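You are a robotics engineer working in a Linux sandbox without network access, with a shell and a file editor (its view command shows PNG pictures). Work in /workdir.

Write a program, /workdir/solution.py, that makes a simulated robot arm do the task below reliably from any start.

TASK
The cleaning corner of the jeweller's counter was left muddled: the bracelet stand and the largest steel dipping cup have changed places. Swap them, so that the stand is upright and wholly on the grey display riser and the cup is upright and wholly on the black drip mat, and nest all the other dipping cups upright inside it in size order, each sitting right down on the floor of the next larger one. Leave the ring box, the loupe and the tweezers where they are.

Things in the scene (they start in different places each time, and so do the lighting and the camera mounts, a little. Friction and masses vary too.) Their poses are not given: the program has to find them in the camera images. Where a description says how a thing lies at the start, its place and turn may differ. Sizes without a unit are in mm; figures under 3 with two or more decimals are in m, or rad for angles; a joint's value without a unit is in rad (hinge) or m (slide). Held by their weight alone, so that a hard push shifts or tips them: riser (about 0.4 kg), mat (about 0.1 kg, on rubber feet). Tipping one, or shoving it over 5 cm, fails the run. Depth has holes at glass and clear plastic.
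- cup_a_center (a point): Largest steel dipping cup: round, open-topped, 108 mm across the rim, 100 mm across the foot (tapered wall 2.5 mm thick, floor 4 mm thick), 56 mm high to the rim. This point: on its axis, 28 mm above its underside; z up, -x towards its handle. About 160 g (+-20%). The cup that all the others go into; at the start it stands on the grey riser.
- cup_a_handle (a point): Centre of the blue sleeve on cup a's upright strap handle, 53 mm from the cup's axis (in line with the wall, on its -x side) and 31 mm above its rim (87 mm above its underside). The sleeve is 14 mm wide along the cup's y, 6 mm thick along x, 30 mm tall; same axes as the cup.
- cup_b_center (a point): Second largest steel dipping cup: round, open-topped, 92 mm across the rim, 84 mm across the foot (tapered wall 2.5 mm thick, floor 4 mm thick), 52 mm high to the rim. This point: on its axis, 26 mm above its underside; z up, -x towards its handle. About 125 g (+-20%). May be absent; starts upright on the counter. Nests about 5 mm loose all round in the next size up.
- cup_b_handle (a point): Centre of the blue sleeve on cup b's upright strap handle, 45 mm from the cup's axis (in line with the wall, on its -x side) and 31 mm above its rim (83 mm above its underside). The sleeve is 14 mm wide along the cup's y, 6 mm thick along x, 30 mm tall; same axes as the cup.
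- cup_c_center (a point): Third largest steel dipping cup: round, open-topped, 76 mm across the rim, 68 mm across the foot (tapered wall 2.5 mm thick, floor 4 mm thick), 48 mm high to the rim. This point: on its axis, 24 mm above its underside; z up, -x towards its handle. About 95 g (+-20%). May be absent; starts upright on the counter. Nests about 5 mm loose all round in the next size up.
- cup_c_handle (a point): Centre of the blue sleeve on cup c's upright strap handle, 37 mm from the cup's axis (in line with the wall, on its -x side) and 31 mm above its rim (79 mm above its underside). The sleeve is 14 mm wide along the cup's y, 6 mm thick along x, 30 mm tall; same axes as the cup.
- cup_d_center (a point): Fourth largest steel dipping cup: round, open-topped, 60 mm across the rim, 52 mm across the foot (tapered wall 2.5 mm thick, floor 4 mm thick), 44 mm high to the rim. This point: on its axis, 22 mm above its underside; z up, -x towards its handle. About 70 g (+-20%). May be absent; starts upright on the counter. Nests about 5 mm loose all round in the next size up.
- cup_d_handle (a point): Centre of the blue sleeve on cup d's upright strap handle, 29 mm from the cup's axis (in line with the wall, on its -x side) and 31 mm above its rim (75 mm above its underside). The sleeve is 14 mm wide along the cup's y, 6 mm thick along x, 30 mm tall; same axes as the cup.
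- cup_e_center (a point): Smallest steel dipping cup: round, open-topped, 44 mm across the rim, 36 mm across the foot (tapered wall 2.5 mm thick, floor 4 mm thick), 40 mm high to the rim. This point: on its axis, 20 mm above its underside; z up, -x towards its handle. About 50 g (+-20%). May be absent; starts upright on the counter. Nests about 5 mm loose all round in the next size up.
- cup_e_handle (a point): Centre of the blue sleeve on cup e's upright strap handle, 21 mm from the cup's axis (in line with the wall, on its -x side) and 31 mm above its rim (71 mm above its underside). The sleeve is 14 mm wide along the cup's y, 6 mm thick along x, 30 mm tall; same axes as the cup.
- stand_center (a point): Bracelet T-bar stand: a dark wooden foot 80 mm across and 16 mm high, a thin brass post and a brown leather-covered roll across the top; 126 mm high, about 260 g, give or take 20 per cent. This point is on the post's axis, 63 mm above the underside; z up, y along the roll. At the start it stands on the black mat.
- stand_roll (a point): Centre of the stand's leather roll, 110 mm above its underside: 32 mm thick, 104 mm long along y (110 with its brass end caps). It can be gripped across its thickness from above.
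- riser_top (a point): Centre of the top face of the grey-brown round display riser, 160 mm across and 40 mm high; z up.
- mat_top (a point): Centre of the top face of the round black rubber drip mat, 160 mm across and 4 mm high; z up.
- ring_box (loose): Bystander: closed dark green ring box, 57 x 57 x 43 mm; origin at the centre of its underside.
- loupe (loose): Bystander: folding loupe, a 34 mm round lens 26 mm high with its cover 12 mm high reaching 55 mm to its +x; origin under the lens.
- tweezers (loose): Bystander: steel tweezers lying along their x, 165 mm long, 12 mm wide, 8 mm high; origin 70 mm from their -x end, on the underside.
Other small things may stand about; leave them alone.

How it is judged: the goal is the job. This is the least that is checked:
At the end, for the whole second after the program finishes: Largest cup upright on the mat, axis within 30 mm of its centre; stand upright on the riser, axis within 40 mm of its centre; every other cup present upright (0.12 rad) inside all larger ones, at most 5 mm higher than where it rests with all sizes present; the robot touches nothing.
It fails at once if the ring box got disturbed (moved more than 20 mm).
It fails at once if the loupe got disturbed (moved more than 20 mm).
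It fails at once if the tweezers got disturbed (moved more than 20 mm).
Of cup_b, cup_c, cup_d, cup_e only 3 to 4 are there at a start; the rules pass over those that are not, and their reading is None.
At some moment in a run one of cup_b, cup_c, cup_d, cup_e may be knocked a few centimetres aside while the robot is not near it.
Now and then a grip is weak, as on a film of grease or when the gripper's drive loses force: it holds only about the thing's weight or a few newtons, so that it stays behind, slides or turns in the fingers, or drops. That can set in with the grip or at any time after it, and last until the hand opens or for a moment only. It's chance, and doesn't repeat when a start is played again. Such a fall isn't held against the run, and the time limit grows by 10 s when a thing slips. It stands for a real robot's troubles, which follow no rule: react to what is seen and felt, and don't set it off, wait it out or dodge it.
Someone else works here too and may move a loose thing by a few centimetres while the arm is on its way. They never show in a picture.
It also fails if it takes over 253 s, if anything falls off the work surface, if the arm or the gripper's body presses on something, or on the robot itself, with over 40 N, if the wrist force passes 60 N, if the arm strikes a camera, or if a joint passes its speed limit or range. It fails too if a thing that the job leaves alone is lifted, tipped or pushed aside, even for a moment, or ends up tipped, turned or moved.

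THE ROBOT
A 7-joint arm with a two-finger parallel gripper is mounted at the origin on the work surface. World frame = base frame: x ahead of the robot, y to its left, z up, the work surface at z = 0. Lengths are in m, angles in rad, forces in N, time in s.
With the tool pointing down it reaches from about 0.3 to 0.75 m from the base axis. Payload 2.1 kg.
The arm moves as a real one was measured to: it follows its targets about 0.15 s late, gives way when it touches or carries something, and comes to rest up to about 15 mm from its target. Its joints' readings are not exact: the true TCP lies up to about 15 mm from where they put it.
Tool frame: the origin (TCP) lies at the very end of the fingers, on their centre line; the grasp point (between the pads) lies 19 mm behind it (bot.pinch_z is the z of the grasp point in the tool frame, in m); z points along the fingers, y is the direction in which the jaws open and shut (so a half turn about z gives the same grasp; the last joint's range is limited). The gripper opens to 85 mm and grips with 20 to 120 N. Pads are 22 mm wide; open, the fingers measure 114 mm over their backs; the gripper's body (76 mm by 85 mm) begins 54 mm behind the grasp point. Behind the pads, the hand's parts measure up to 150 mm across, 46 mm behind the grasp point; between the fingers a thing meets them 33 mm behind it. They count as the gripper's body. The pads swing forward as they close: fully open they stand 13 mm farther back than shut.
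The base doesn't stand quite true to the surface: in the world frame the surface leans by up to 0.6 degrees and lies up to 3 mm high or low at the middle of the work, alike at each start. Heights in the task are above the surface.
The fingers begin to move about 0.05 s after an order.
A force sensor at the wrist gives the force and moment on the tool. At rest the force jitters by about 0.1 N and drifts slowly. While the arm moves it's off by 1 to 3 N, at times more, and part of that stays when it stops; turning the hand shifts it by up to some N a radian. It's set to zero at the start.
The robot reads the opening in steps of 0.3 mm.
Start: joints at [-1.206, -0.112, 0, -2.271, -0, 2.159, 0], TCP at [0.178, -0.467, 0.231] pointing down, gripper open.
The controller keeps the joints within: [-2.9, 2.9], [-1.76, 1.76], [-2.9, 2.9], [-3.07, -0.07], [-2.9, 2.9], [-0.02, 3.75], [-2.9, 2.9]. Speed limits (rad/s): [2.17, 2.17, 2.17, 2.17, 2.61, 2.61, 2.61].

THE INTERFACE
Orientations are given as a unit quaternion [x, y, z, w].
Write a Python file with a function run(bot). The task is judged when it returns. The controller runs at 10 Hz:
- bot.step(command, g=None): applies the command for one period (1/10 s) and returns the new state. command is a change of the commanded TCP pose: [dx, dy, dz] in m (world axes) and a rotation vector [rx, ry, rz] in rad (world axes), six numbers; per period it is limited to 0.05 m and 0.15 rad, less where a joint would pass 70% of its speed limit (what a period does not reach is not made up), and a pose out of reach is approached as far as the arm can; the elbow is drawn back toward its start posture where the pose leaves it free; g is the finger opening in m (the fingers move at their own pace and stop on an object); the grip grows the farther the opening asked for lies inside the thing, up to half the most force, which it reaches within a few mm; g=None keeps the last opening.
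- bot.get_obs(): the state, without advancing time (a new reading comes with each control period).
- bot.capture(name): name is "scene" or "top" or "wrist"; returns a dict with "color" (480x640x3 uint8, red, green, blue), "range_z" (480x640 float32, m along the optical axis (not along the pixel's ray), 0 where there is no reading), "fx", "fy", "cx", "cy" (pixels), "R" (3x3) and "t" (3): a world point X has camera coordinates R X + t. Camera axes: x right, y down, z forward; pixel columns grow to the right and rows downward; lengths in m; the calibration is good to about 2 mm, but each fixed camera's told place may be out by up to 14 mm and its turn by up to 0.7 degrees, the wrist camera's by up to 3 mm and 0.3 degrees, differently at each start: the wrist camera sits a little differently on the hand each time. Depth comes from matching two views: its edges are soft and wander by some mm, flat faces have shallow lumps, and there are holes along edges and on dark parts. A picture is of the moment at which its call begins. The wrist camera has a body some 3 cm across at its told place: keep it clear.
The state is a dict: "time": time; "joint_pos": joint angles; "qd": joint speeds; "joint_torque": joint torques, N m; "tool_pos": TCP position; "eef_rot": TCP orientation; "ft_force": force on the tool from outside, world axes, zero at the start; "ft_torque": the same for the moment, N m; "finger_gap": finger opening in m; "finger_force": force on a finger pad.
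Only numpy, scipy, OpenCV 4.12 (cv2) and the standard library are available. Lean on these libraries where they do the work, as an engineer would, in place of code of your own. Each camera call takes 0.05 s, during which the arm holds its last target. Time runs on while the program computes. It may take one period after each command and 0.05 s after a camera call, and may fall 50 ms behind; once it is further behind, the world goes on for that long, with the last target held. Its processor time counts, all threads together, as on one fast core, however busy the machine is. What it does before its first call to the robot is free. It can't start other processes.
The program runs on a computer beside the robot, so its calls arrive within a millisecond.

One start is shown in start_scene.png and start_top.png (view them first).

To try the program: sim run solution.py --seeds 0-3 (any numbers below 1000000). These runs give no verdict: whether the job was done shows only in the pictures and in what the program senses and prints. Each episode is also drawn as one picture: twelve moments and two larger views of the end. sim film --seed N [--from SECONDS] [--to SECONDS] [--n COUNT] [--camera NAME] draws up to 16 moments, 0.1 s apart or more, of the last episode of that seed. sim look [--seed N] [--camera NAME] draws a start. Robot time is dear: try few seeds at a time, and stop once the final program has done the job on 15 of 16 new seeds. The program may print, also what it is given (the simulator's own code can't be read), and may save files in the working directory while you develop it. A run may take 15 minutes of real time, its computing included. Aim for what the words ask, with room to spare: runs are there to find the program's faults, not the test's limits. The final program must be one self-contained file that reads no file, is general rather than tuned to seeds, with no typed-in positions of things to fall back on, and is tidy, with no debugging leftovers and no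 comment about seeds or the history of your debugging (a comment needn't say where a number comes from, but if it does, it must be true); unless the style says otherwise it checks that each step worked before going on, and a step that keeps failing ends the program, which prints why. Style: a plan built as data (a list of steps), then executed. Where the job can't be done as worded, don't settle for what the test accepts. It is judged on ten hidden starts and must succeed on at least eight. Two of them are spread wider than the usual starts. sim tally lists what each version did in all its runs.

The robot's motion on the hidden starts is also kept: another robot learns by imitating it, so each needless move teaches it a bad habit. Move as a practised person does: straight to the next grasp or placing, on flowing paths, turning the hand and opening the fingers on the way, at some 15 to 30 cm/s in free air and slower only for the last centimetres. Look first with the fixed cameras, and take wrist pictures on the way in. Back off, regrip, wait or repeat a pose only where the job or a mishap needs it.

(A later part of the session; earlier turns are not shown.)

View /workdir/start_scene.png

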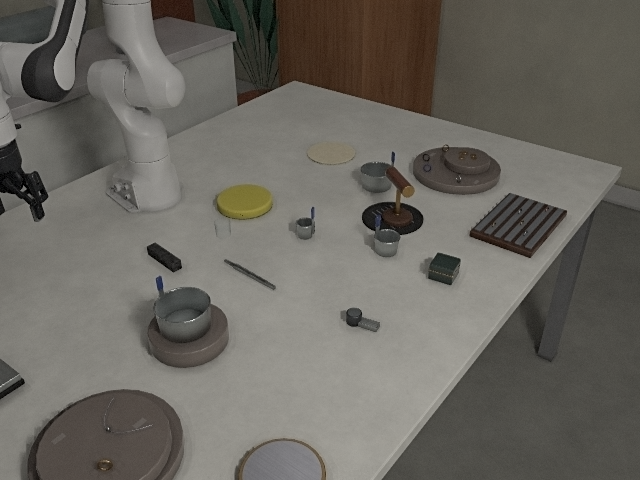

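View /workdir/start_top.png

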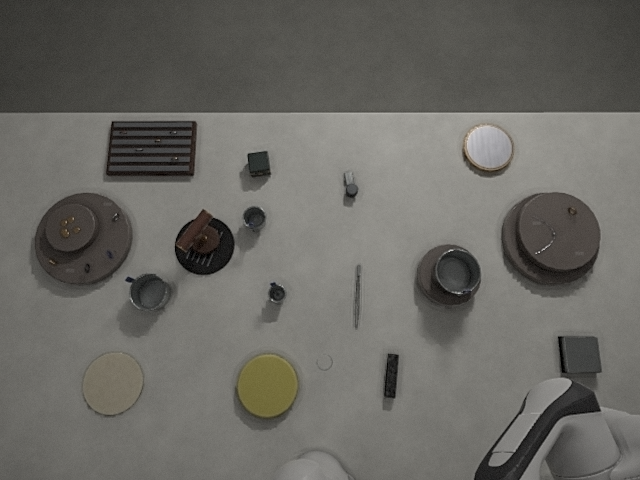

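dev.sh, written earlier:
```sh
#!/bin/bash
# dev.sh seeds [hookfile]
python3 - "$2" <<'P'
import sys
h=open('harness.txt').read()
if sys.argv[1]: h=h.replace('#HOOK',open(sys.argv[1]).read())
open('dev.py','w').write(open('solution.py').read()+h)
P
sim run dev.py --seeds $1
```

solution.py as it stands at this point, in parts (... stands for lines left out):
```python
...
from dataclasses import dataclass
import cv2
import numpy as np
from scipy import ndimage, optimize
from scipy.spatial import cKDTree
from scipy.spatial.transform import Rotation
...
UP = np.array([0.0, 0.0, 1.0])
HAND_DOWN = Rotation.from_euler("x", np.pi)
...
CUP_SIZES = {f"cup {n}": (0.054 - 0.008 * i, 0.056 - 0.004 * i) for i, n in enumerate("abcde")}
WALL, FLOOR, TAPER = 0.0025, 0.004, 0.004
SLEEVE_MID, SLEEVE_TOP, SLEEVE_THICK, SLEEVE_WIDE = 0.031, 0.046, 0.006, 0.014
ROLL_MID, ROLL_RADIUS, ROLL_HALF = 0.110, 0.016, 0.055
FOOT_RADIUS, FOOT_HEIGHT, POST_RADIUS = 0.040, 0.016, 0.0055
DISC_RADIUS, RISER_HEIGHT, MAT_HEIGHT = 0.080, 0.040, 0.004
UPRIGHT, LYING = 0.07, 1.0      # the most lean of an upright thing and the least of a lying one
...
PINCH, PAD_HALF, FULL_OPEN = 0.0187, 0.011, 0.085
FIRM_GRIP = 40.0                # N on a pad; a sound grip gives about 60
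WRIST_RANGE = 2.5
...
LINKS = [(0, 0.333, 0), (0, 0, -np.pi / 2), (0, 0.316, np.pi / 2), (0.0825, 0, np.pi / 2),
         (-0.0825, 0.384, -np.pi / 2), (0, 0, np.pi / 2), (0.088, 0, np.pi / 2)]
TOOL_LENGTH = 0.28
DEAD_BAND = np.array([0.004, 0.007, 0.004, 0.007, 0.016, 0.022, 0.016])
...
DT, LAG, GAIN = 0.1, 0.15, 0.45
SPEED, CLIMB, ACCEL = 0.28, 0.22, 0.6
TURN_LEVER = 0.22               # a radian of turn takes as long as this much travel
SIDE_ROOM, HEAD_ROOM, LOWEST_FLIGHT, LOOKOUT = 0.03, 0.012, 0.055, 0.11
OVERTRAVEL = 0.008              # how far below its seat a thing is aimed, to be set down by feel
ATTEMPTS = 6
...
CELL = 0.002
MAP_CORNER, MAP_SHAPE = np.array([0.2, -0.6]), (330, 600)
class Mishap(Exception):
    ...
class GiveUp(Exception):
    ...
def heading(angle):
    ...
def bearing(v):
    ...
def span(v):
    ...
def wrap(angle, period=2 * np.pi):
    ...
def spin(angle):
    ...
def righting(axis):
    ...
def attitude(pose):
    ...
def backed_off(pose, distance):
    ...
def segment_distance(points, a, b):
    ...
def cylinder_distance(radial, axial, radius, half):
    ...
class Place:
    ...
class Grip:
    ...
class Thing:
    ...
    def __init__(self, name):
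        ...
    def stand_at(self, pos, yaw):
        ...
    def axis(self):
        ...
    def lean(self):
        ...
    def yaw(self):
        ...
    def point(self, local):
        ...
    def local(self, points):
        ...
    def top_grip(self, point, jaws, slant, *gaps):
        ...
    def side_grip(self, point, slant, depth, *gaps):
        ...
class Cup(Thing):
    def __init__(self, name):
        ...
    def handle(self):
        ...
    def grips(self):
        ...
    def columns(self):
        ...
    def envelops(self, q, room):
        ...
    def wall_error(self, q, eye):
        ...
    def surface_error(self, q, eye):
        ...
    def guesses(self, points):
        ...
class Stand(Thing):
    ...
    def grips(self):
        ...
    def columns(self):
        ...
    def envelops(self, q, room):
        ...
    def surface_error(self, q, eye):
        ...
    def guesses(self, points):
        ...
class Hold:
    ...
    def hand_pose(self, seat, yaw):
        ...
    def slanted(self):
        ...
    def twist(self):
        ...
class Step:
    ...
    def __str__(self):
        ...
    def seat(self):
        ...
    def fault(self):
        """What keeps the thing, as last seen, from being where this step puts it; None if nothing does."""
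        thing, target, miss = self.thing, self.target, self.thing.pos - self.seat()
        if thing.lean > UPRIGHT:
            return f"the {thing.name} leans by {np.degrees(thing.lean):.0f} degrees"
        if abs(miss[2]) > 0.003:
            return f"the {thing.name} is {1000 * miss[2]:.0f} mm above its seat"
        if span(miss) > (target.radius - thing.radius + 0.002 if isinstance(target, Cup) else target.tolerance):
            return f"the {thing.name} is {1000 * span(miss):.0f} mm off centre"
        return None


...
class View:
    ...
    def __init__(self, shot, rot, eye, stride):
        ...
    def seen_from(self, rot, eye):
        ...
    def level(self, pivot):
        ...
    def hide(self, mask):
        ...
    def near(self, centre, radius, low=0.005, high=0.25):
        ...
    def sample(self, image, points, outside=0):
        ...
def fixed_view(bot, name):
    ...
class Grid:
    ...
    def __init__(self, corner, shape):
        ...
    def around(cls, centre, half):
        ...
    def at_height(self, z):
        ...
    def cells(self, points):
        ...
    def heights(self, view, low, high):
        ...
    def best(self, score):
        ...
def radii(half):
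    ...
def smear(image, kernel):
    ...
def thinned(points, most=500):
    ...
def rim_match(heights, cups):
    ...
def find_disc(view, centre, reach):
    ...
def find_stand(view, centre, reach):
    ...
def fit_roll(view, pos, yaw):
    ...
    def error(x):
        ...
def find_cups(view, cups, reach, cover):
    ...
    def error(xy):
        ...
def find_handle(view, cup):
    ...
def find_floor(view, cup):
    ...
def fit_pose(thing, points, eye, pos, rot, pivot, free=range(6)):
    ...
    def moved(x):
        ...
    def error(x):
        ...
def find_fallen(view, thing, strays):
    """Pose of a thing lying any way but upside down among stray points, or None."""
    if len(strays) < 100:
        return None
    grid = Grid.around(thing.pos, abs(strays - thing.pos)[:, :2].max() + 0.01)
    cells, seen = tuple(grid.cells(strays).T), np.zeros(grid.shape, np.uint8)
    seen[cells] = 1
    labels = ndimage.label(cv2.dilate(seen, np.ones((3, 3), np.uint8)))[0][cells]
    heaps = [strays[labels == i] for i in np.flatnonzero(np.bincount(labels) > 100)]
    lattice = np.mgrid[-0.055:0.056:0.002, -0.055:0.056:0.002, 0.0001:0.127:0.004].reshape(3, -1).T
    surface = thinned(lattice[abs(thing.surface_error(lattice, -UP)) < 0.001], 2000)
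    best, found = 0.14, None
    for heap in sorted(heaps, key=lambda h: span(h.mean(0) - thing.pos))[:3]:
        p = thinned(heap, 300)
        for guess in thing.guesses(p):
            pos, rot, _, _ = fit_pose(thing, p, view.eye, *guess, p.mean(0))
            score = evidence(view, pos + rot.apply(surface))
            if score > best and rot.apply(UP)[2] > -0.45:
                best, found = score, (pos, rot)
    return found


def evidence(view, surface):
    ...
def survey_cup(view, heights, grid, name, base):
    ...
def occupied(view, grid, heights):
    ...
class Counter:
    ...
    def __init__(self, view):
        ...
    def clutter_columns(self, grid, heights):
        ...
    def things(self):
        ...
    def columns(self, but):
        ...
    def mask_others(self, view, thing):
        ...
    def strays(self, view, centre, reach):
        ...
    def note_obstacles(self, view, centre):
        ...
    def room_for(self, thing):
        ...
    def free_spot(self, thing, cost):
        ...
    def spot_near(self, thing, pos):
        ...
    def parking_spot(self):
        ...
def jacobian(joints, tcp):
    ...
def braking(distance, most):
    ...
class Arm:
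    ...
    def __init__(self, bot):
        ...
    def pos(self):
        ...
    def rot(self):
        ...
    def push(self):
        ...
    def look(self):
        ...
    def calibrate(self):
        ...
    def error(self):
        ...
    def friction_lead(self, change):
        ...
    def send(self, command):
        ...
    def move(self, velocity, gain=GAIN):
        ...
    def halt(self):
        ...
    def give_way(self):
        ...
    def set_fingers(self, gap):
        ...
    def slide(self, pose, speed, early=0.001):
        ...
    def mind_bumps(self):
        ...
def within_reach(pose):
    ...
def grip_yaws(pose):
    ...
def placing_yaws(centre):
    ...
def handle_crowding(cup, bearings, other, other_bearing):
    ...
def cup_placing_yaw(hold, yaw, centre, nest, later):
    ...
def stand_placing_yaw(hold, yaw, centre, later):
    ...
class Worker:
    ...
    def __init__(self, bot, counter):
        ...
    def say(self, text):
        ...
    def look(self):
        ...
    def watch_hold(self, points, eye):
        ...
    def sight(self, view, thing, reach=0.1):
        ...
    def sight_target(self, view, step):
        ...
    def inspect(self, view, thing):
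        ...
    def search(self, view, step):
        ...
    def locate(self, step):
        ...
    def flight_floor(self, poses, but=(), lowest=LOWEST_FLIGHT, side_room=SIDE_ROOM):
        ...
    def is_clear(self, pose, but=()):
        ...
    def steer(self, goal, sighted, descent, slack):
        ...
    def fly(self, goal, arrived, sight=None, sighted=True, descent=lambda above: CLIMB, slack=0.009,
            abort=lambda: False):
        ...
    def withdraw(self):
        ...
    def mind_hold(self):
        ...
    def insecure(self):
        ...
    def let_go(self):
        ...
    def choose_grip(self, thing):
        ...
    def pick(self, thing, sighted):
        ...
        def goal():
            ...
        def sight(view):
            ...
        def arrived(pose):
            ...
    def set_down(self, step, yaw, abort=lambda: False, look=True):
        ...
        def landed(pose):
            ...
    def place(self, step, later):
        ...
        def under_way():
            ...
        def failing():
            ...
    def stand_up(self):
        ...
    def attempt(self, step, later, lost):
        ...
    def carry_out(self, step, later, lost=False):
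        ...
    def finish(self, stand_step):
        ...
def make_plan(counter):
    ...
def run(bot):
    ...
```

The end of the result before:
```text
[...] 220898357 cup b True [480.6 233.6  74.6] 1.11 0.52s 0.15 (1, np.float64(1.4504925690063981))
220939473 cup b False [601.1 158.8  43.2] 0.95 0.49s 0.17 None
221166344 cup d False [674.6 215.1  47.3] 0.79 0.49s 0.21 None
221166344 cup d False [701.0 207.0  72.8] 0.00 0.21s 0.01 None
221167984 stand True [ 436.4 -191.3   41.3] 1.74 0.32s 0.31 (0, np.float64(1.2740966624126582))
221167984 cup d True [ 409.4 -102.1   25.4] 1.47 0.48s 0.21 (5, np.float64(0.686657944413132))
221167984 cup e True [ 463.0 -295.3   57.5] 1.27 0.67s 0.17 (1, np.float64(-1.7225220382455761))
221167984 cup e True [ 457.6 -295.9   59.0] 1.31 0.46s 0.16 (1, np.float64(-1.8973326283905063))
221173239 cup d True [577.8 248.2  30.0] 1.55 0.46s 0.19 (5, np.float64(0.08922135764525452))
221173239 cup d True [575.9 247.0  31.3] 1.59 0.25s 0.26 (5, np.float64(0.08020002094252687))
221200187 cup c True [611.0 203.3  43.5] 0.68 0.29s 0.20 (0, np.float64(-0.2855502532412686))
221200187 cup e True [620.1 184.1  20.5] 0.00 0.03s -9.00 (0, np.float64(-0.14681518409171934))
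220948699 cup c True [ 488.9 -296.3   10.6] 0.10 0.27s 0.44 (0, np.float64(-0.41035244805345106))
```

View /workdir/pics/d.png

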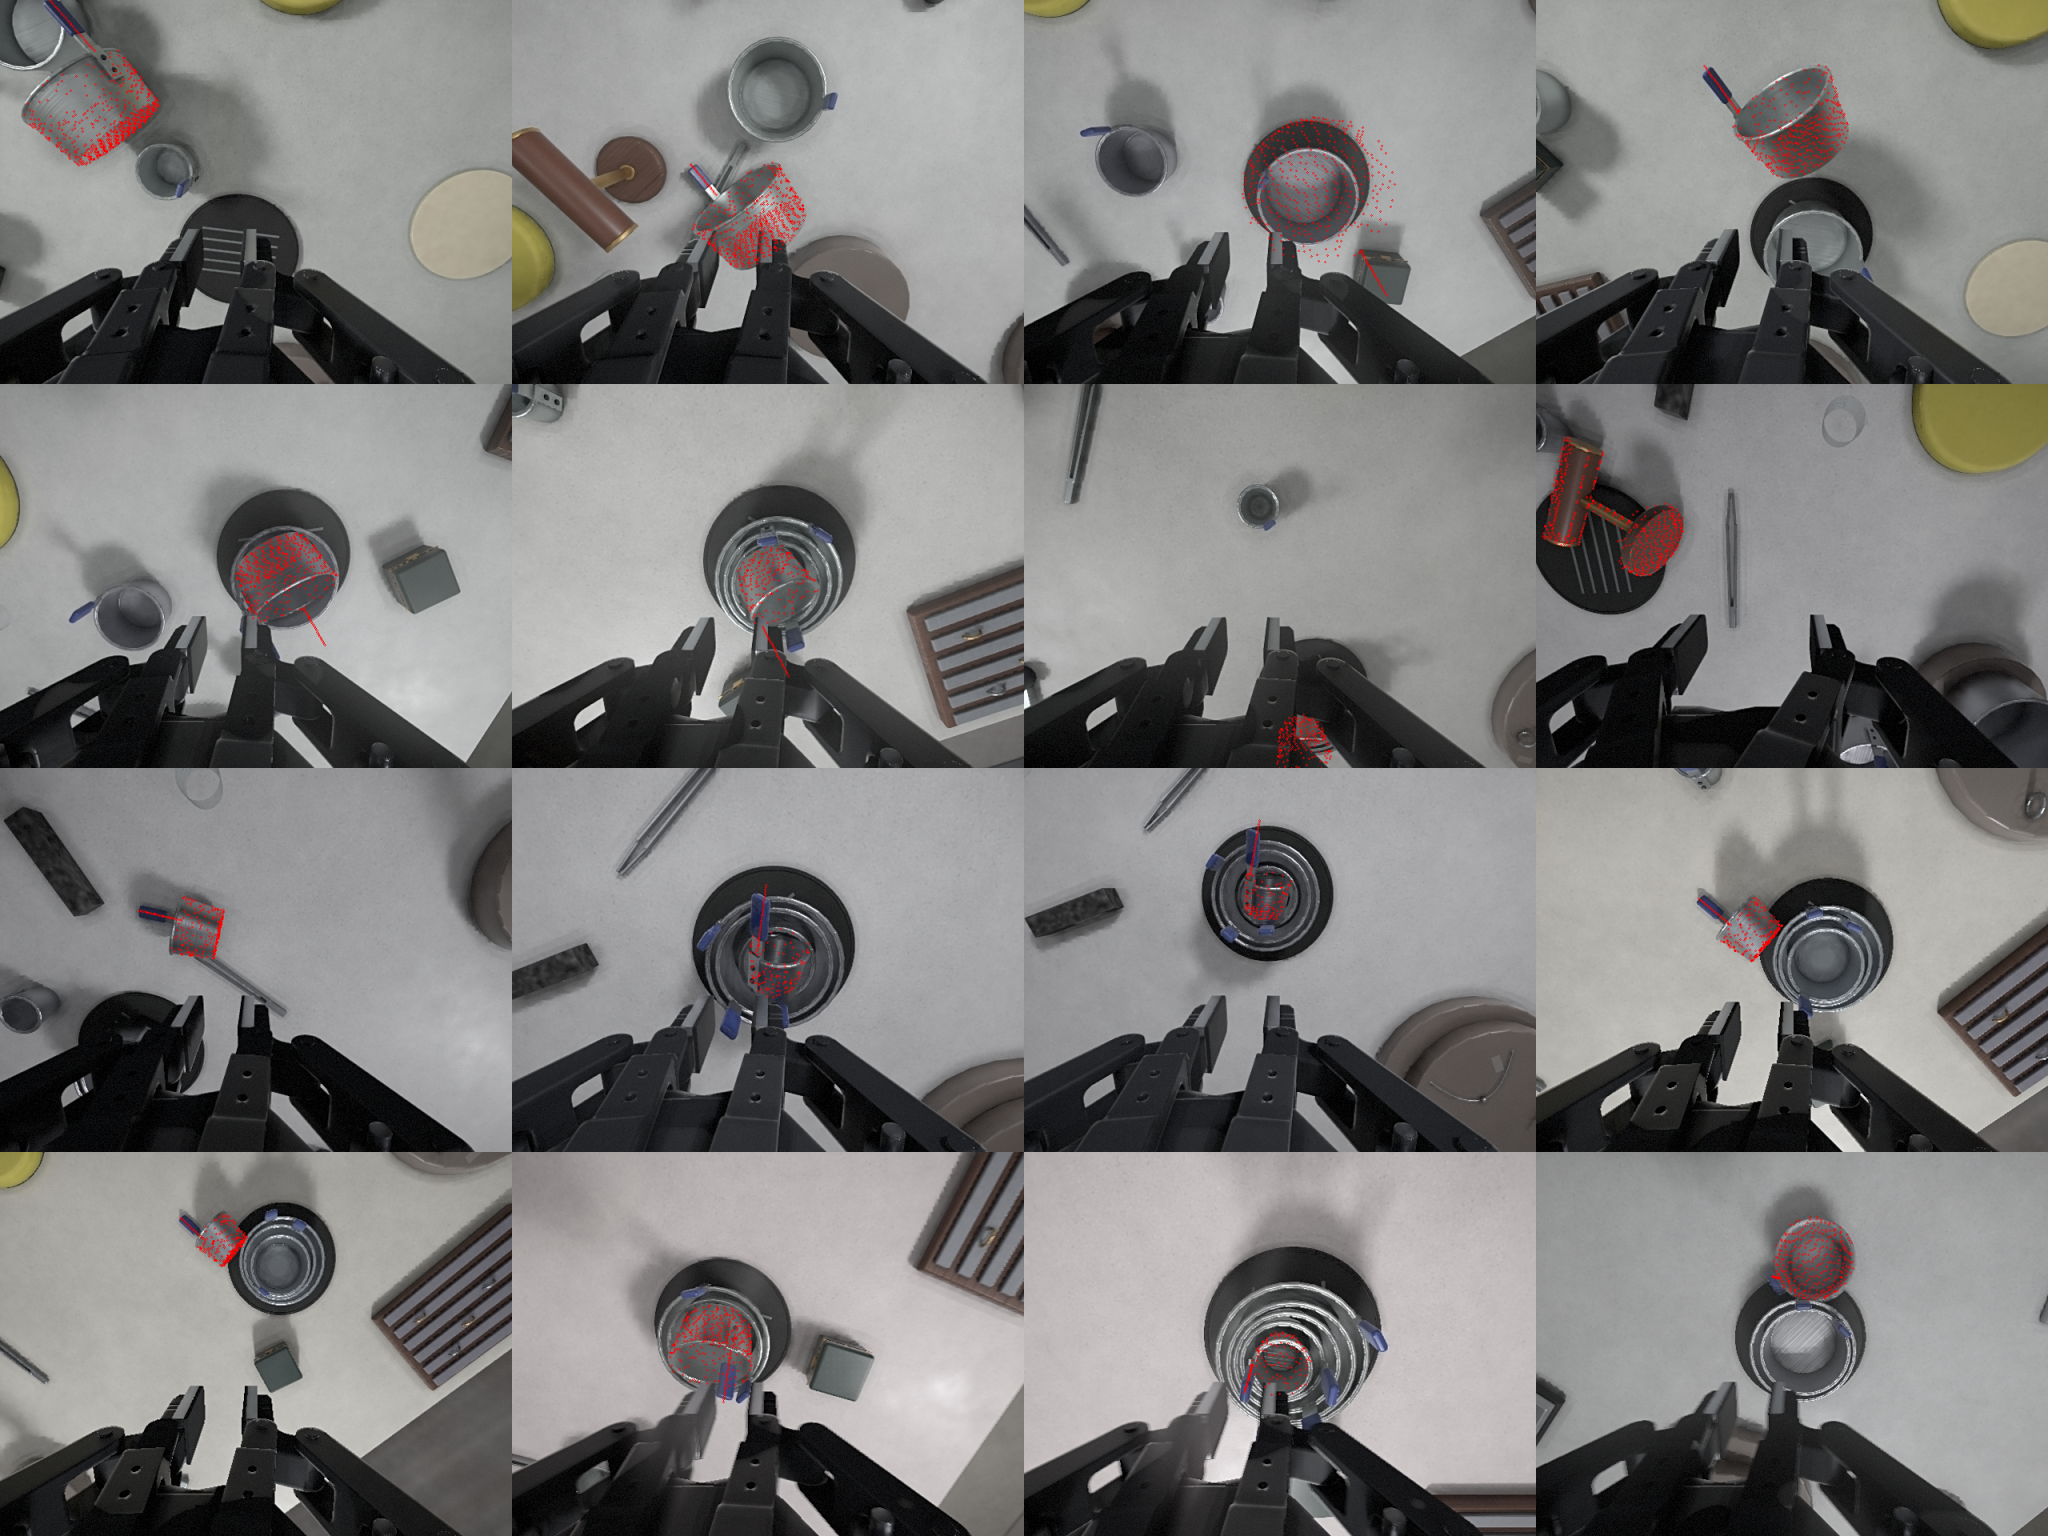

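```bash
cd /workdir; sed -i 's/best, found = 0.14, None/best, found = 0.09, None/; s/target.radius - thing.radius + 0.002 if/target.radius - thing.radius + 0.008 if/' solution.py; sed -i "s/_WHO=.*/_WHO=list(_rng.choice(['stand','cup a','cup b','cup c','cup d','cup e'],3,replace=False))/" hook_drop.txt; ./dev.sh 20-23 hook_drop.txt > out.txt; cat out.txt
```

```text
seed 20: ran (77.11 s, 5.51 s of it while the program computed)
  peaks (forces smoothed over 0.04 s; joint_speed as a share of its limit): {'wrist_N': 22.05, 'joint_speed': 0.56}; upsets: ['cup_b was moved 26 mm at 2.7 s']
  printed:
    plan: stand to a free spot; cup a to mat; stand to riser; cup b to cup a; cup c to cup b; cup d to cup c
      6.0 s  stand to a free spot: the stand slipped out of the fingers
       located stand [0.613 0.23  0.008] lean 0.00 yaw 2.49 toward 0.00
      6.1 s  stand to a free spot: the hand met something
       located stand [0.612 0.229 0.008] lean 0.00 yaw 2.48 toward 0.00
     12.6 s  stand to a free spot: done
    DROP cup a 17.5 [0.533 0.017 0.209] [ 0.02  0.28 -0.02]
     18.0 s  cup a to mat: the cup a slipped out of the fingers
       located cup a [0.576 0.015 0.049] lean 1.51 yaw 2.98 toward -1.76
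     25.0 s  standing the cup a up
     36.2 s  cup a to mat: done
     43.0 s  stand to riser: done
     50.5 s  cup b to cup a: done
    DROP cup c 54.5 [0.612 0.216 0.204] [-0.11  0.13  0.01]
     55.2 s  cup c to cup b: the cup c slipped out of the fingers
       located cup c [0.606 0.232 0.043] lean 0.59 yaw 2.21 toward 1.70
     59.5 s  cup c to cup b: the hand met something
       located cup c [0.61  0.232 0.044] lean 0.60 yaw 2.20 toward 1.70
     64.5 s  cup c to cup b: the hand met something
       located cup c [0.606 0.239 0.013] lean 0.00 yaw 2.22 toward 0.00
     64.5 s  cup c to cup b: done
     64.7 s  cup d to cup c: the hand met something
       located cup d [ 0.398  0.27  -0.   ] lean 0.00 yaw -0.48 toward 0.00
     70.5 s  cup d to cup c: the grip on the cup d was failing, so it was set down
       located cup d [ 0.396  0.271 -0.   ] lean 0.00 yaw -0.47 toward 0.00
     74.9 s  cup d to cup c: done
     75.7 s  all in place
    data/r_221405034
seed 21: ran (68.19 s, 0.49 s of it while the program computed)
  peaks (forces smoothed over 0.04 s; joint_speed as a share of its limit): {'wrist_N': 7.03, 'joint_speed': 0.59}; upsets: ['cup_b knocked at 40.6 s']
  printed:
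    plan: stand to a free spot; cup a to mat; stand to riser; cup b to cup a; cup c to cup b; cup d to cup c; cup e to cup d
      7.9 s  stand to a free spot: done
    DROP cup a 13.6 [ 0.571 -0.005  0.197] [ 0.03 -0.28 -0.  ]
     14.2 s  cup a to mat: the cup a slipped out of the fingers
       located cup a [ 0.617  0.005 -0.   ] lean 0.00 yaw 3.07 toward 0.00
     20.6 s  cup a to mat: done
     28.6 s  stand to riser: done
    DROP cup b 32.1 [0.478 0.216 0.197] [ 0.11 -0.26  0.05]
     32.7 s  cup b to cup a: the cup b slipped out of the fingers
       located cup b [0.424 0.129 0.   ] lean 0.00 yaw 0.97 toward 0.00
     39.9 s  cup b to cup a: done
    DROP cup c 43.9 [ 0.54  -0.016  0.193] [ 0.08 -0.27  0.06]
     44.5 s  cup c to cup b: the cup c slipped out of the fingers
       located cup c [ 0.536 -0.041 -0.   ] lean 0.00 yaw -2.96 toward 0.00
     50.6 s  cup c to cup b: done
     58.6 s  cup d to cup c: done
     65.9 s  cup e to cup d: done
     66.7 s  all in place
    data/r_221379821
seed 22: ran (80.59 s, 4.24 s of it while the program computed)
  peaks (forces smoothed over 0.04 s; joint_speed as a share of its limit): {'wrist_N': 11.33, 'joint_speed': 0.7}
  printed:
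    plan: stand to a free spot; cup a to mat; stand to riser; cup b to cup a; cup c to cup b; cup d to cup c; cup e to cup d
    DROP stand 6.8 [0.5   0.015 0.22 ] [-0.07 -0.27 -0.1 ]
      7.6 s  stand to a free spot: the stand slipped out of the fingers
       located stand [ 0.501 -0.096  0.041] lean 1.81 yaw 0.76 toward -0.81
     14.2 s  standing the stand up
     26.4 s  stand to a free spot: done
    DROP cup a 31.1 [0.516 0.094 0.204] [-0.02  0.28  0.  ]
     31.6 s  cup a to mat: the cup a slipped out of the fingers
       located cup a [0.545 0.192 0.002] lean 0.00 yaw -2.93 toward 0.00
     38.0 s  cup a to mat: done
     44.8 s  stand to riser: done
     49.2 s  cup b to cup a: the grip on the cup b was failing, so it was set down
       located cup b [ 0.558  0.09  -0.   ] lean 0.00 yaw -0.41 toward 0.00
     53.8 s  cup b to cup a: done
     61.1 s  cup c to cup b: done
     71.1 s  cup d to cup c: done
    DROP cup e 75.8 [0.59  0.215 0.198] [-0.11  0.17  0.  ]
     76.5 s  cup e to cup d: the cup e slipped out of the fingers
       located cup e [0.694 0.26  0.017] lean 1.43 yaw 0.26 toward -1.19
    stopped: the cup e has fallen where the hand cannot get at it
    data/r_221398094
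seed 23: ran (67.12 s, 2.47 s of it while the program computed)
  peaks (forces smoothed over 0.04 s; joint_speed as a share of its limit): {'wrist_N': 9.61, 'joint_speed': 0.62}; upsets: ['cup_b was moved 27 mm at 6.6 s', 'cup_e knocked at 30.6 s']
  printed:
    plan: stand to a free spot; cup a to mat; stand to riser; cup b to cup a; cup d to cup b; cup e to cup d
      8.0 s  stand to a free spot: done
    DROP cup a 13.6 [0.519 0.026 0.173] [-0.01 -0.28  0.  ]
     14.2 s  cup a to mat: the cup a slipped out of the fingers
       located cup a [ 0.509 -0.014 -0.   ] lean 0.00 yaw 1.47 toward 0.00
     19.8 s  cup a to mat: done
     26.6 s  stand to riser: done
     34.5 s  cup b to cup a: done
    DROP cup d 38.8 [ 0.491 -0.227  0.2  ] [-0.02  0.15 -0.01]
     39.4 s  cup d to cup b: the cup d slipped out of the fingers
       located cup d [ 0.502 -0.166  0.04 ] lean 1.49 yaw -2.56 toward 1.31
     46.2 s  standing the cup d up
     58.0 s  cup d to cup b: done
     64.9 s  cup e to cup d: done
     65.7 s  all in place
    data/r_221382960
seed 20 drawn, picture: /workdir/pics/film_44_20.png
seed 21 drawn, picture: /workdir/pics/film_44_21.png
seed 22 drawn, picture: /workdir/pics/film_44_22.png
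seed 23 drawn, picture: /workdir/pics/film_44_23.png
4 run
```

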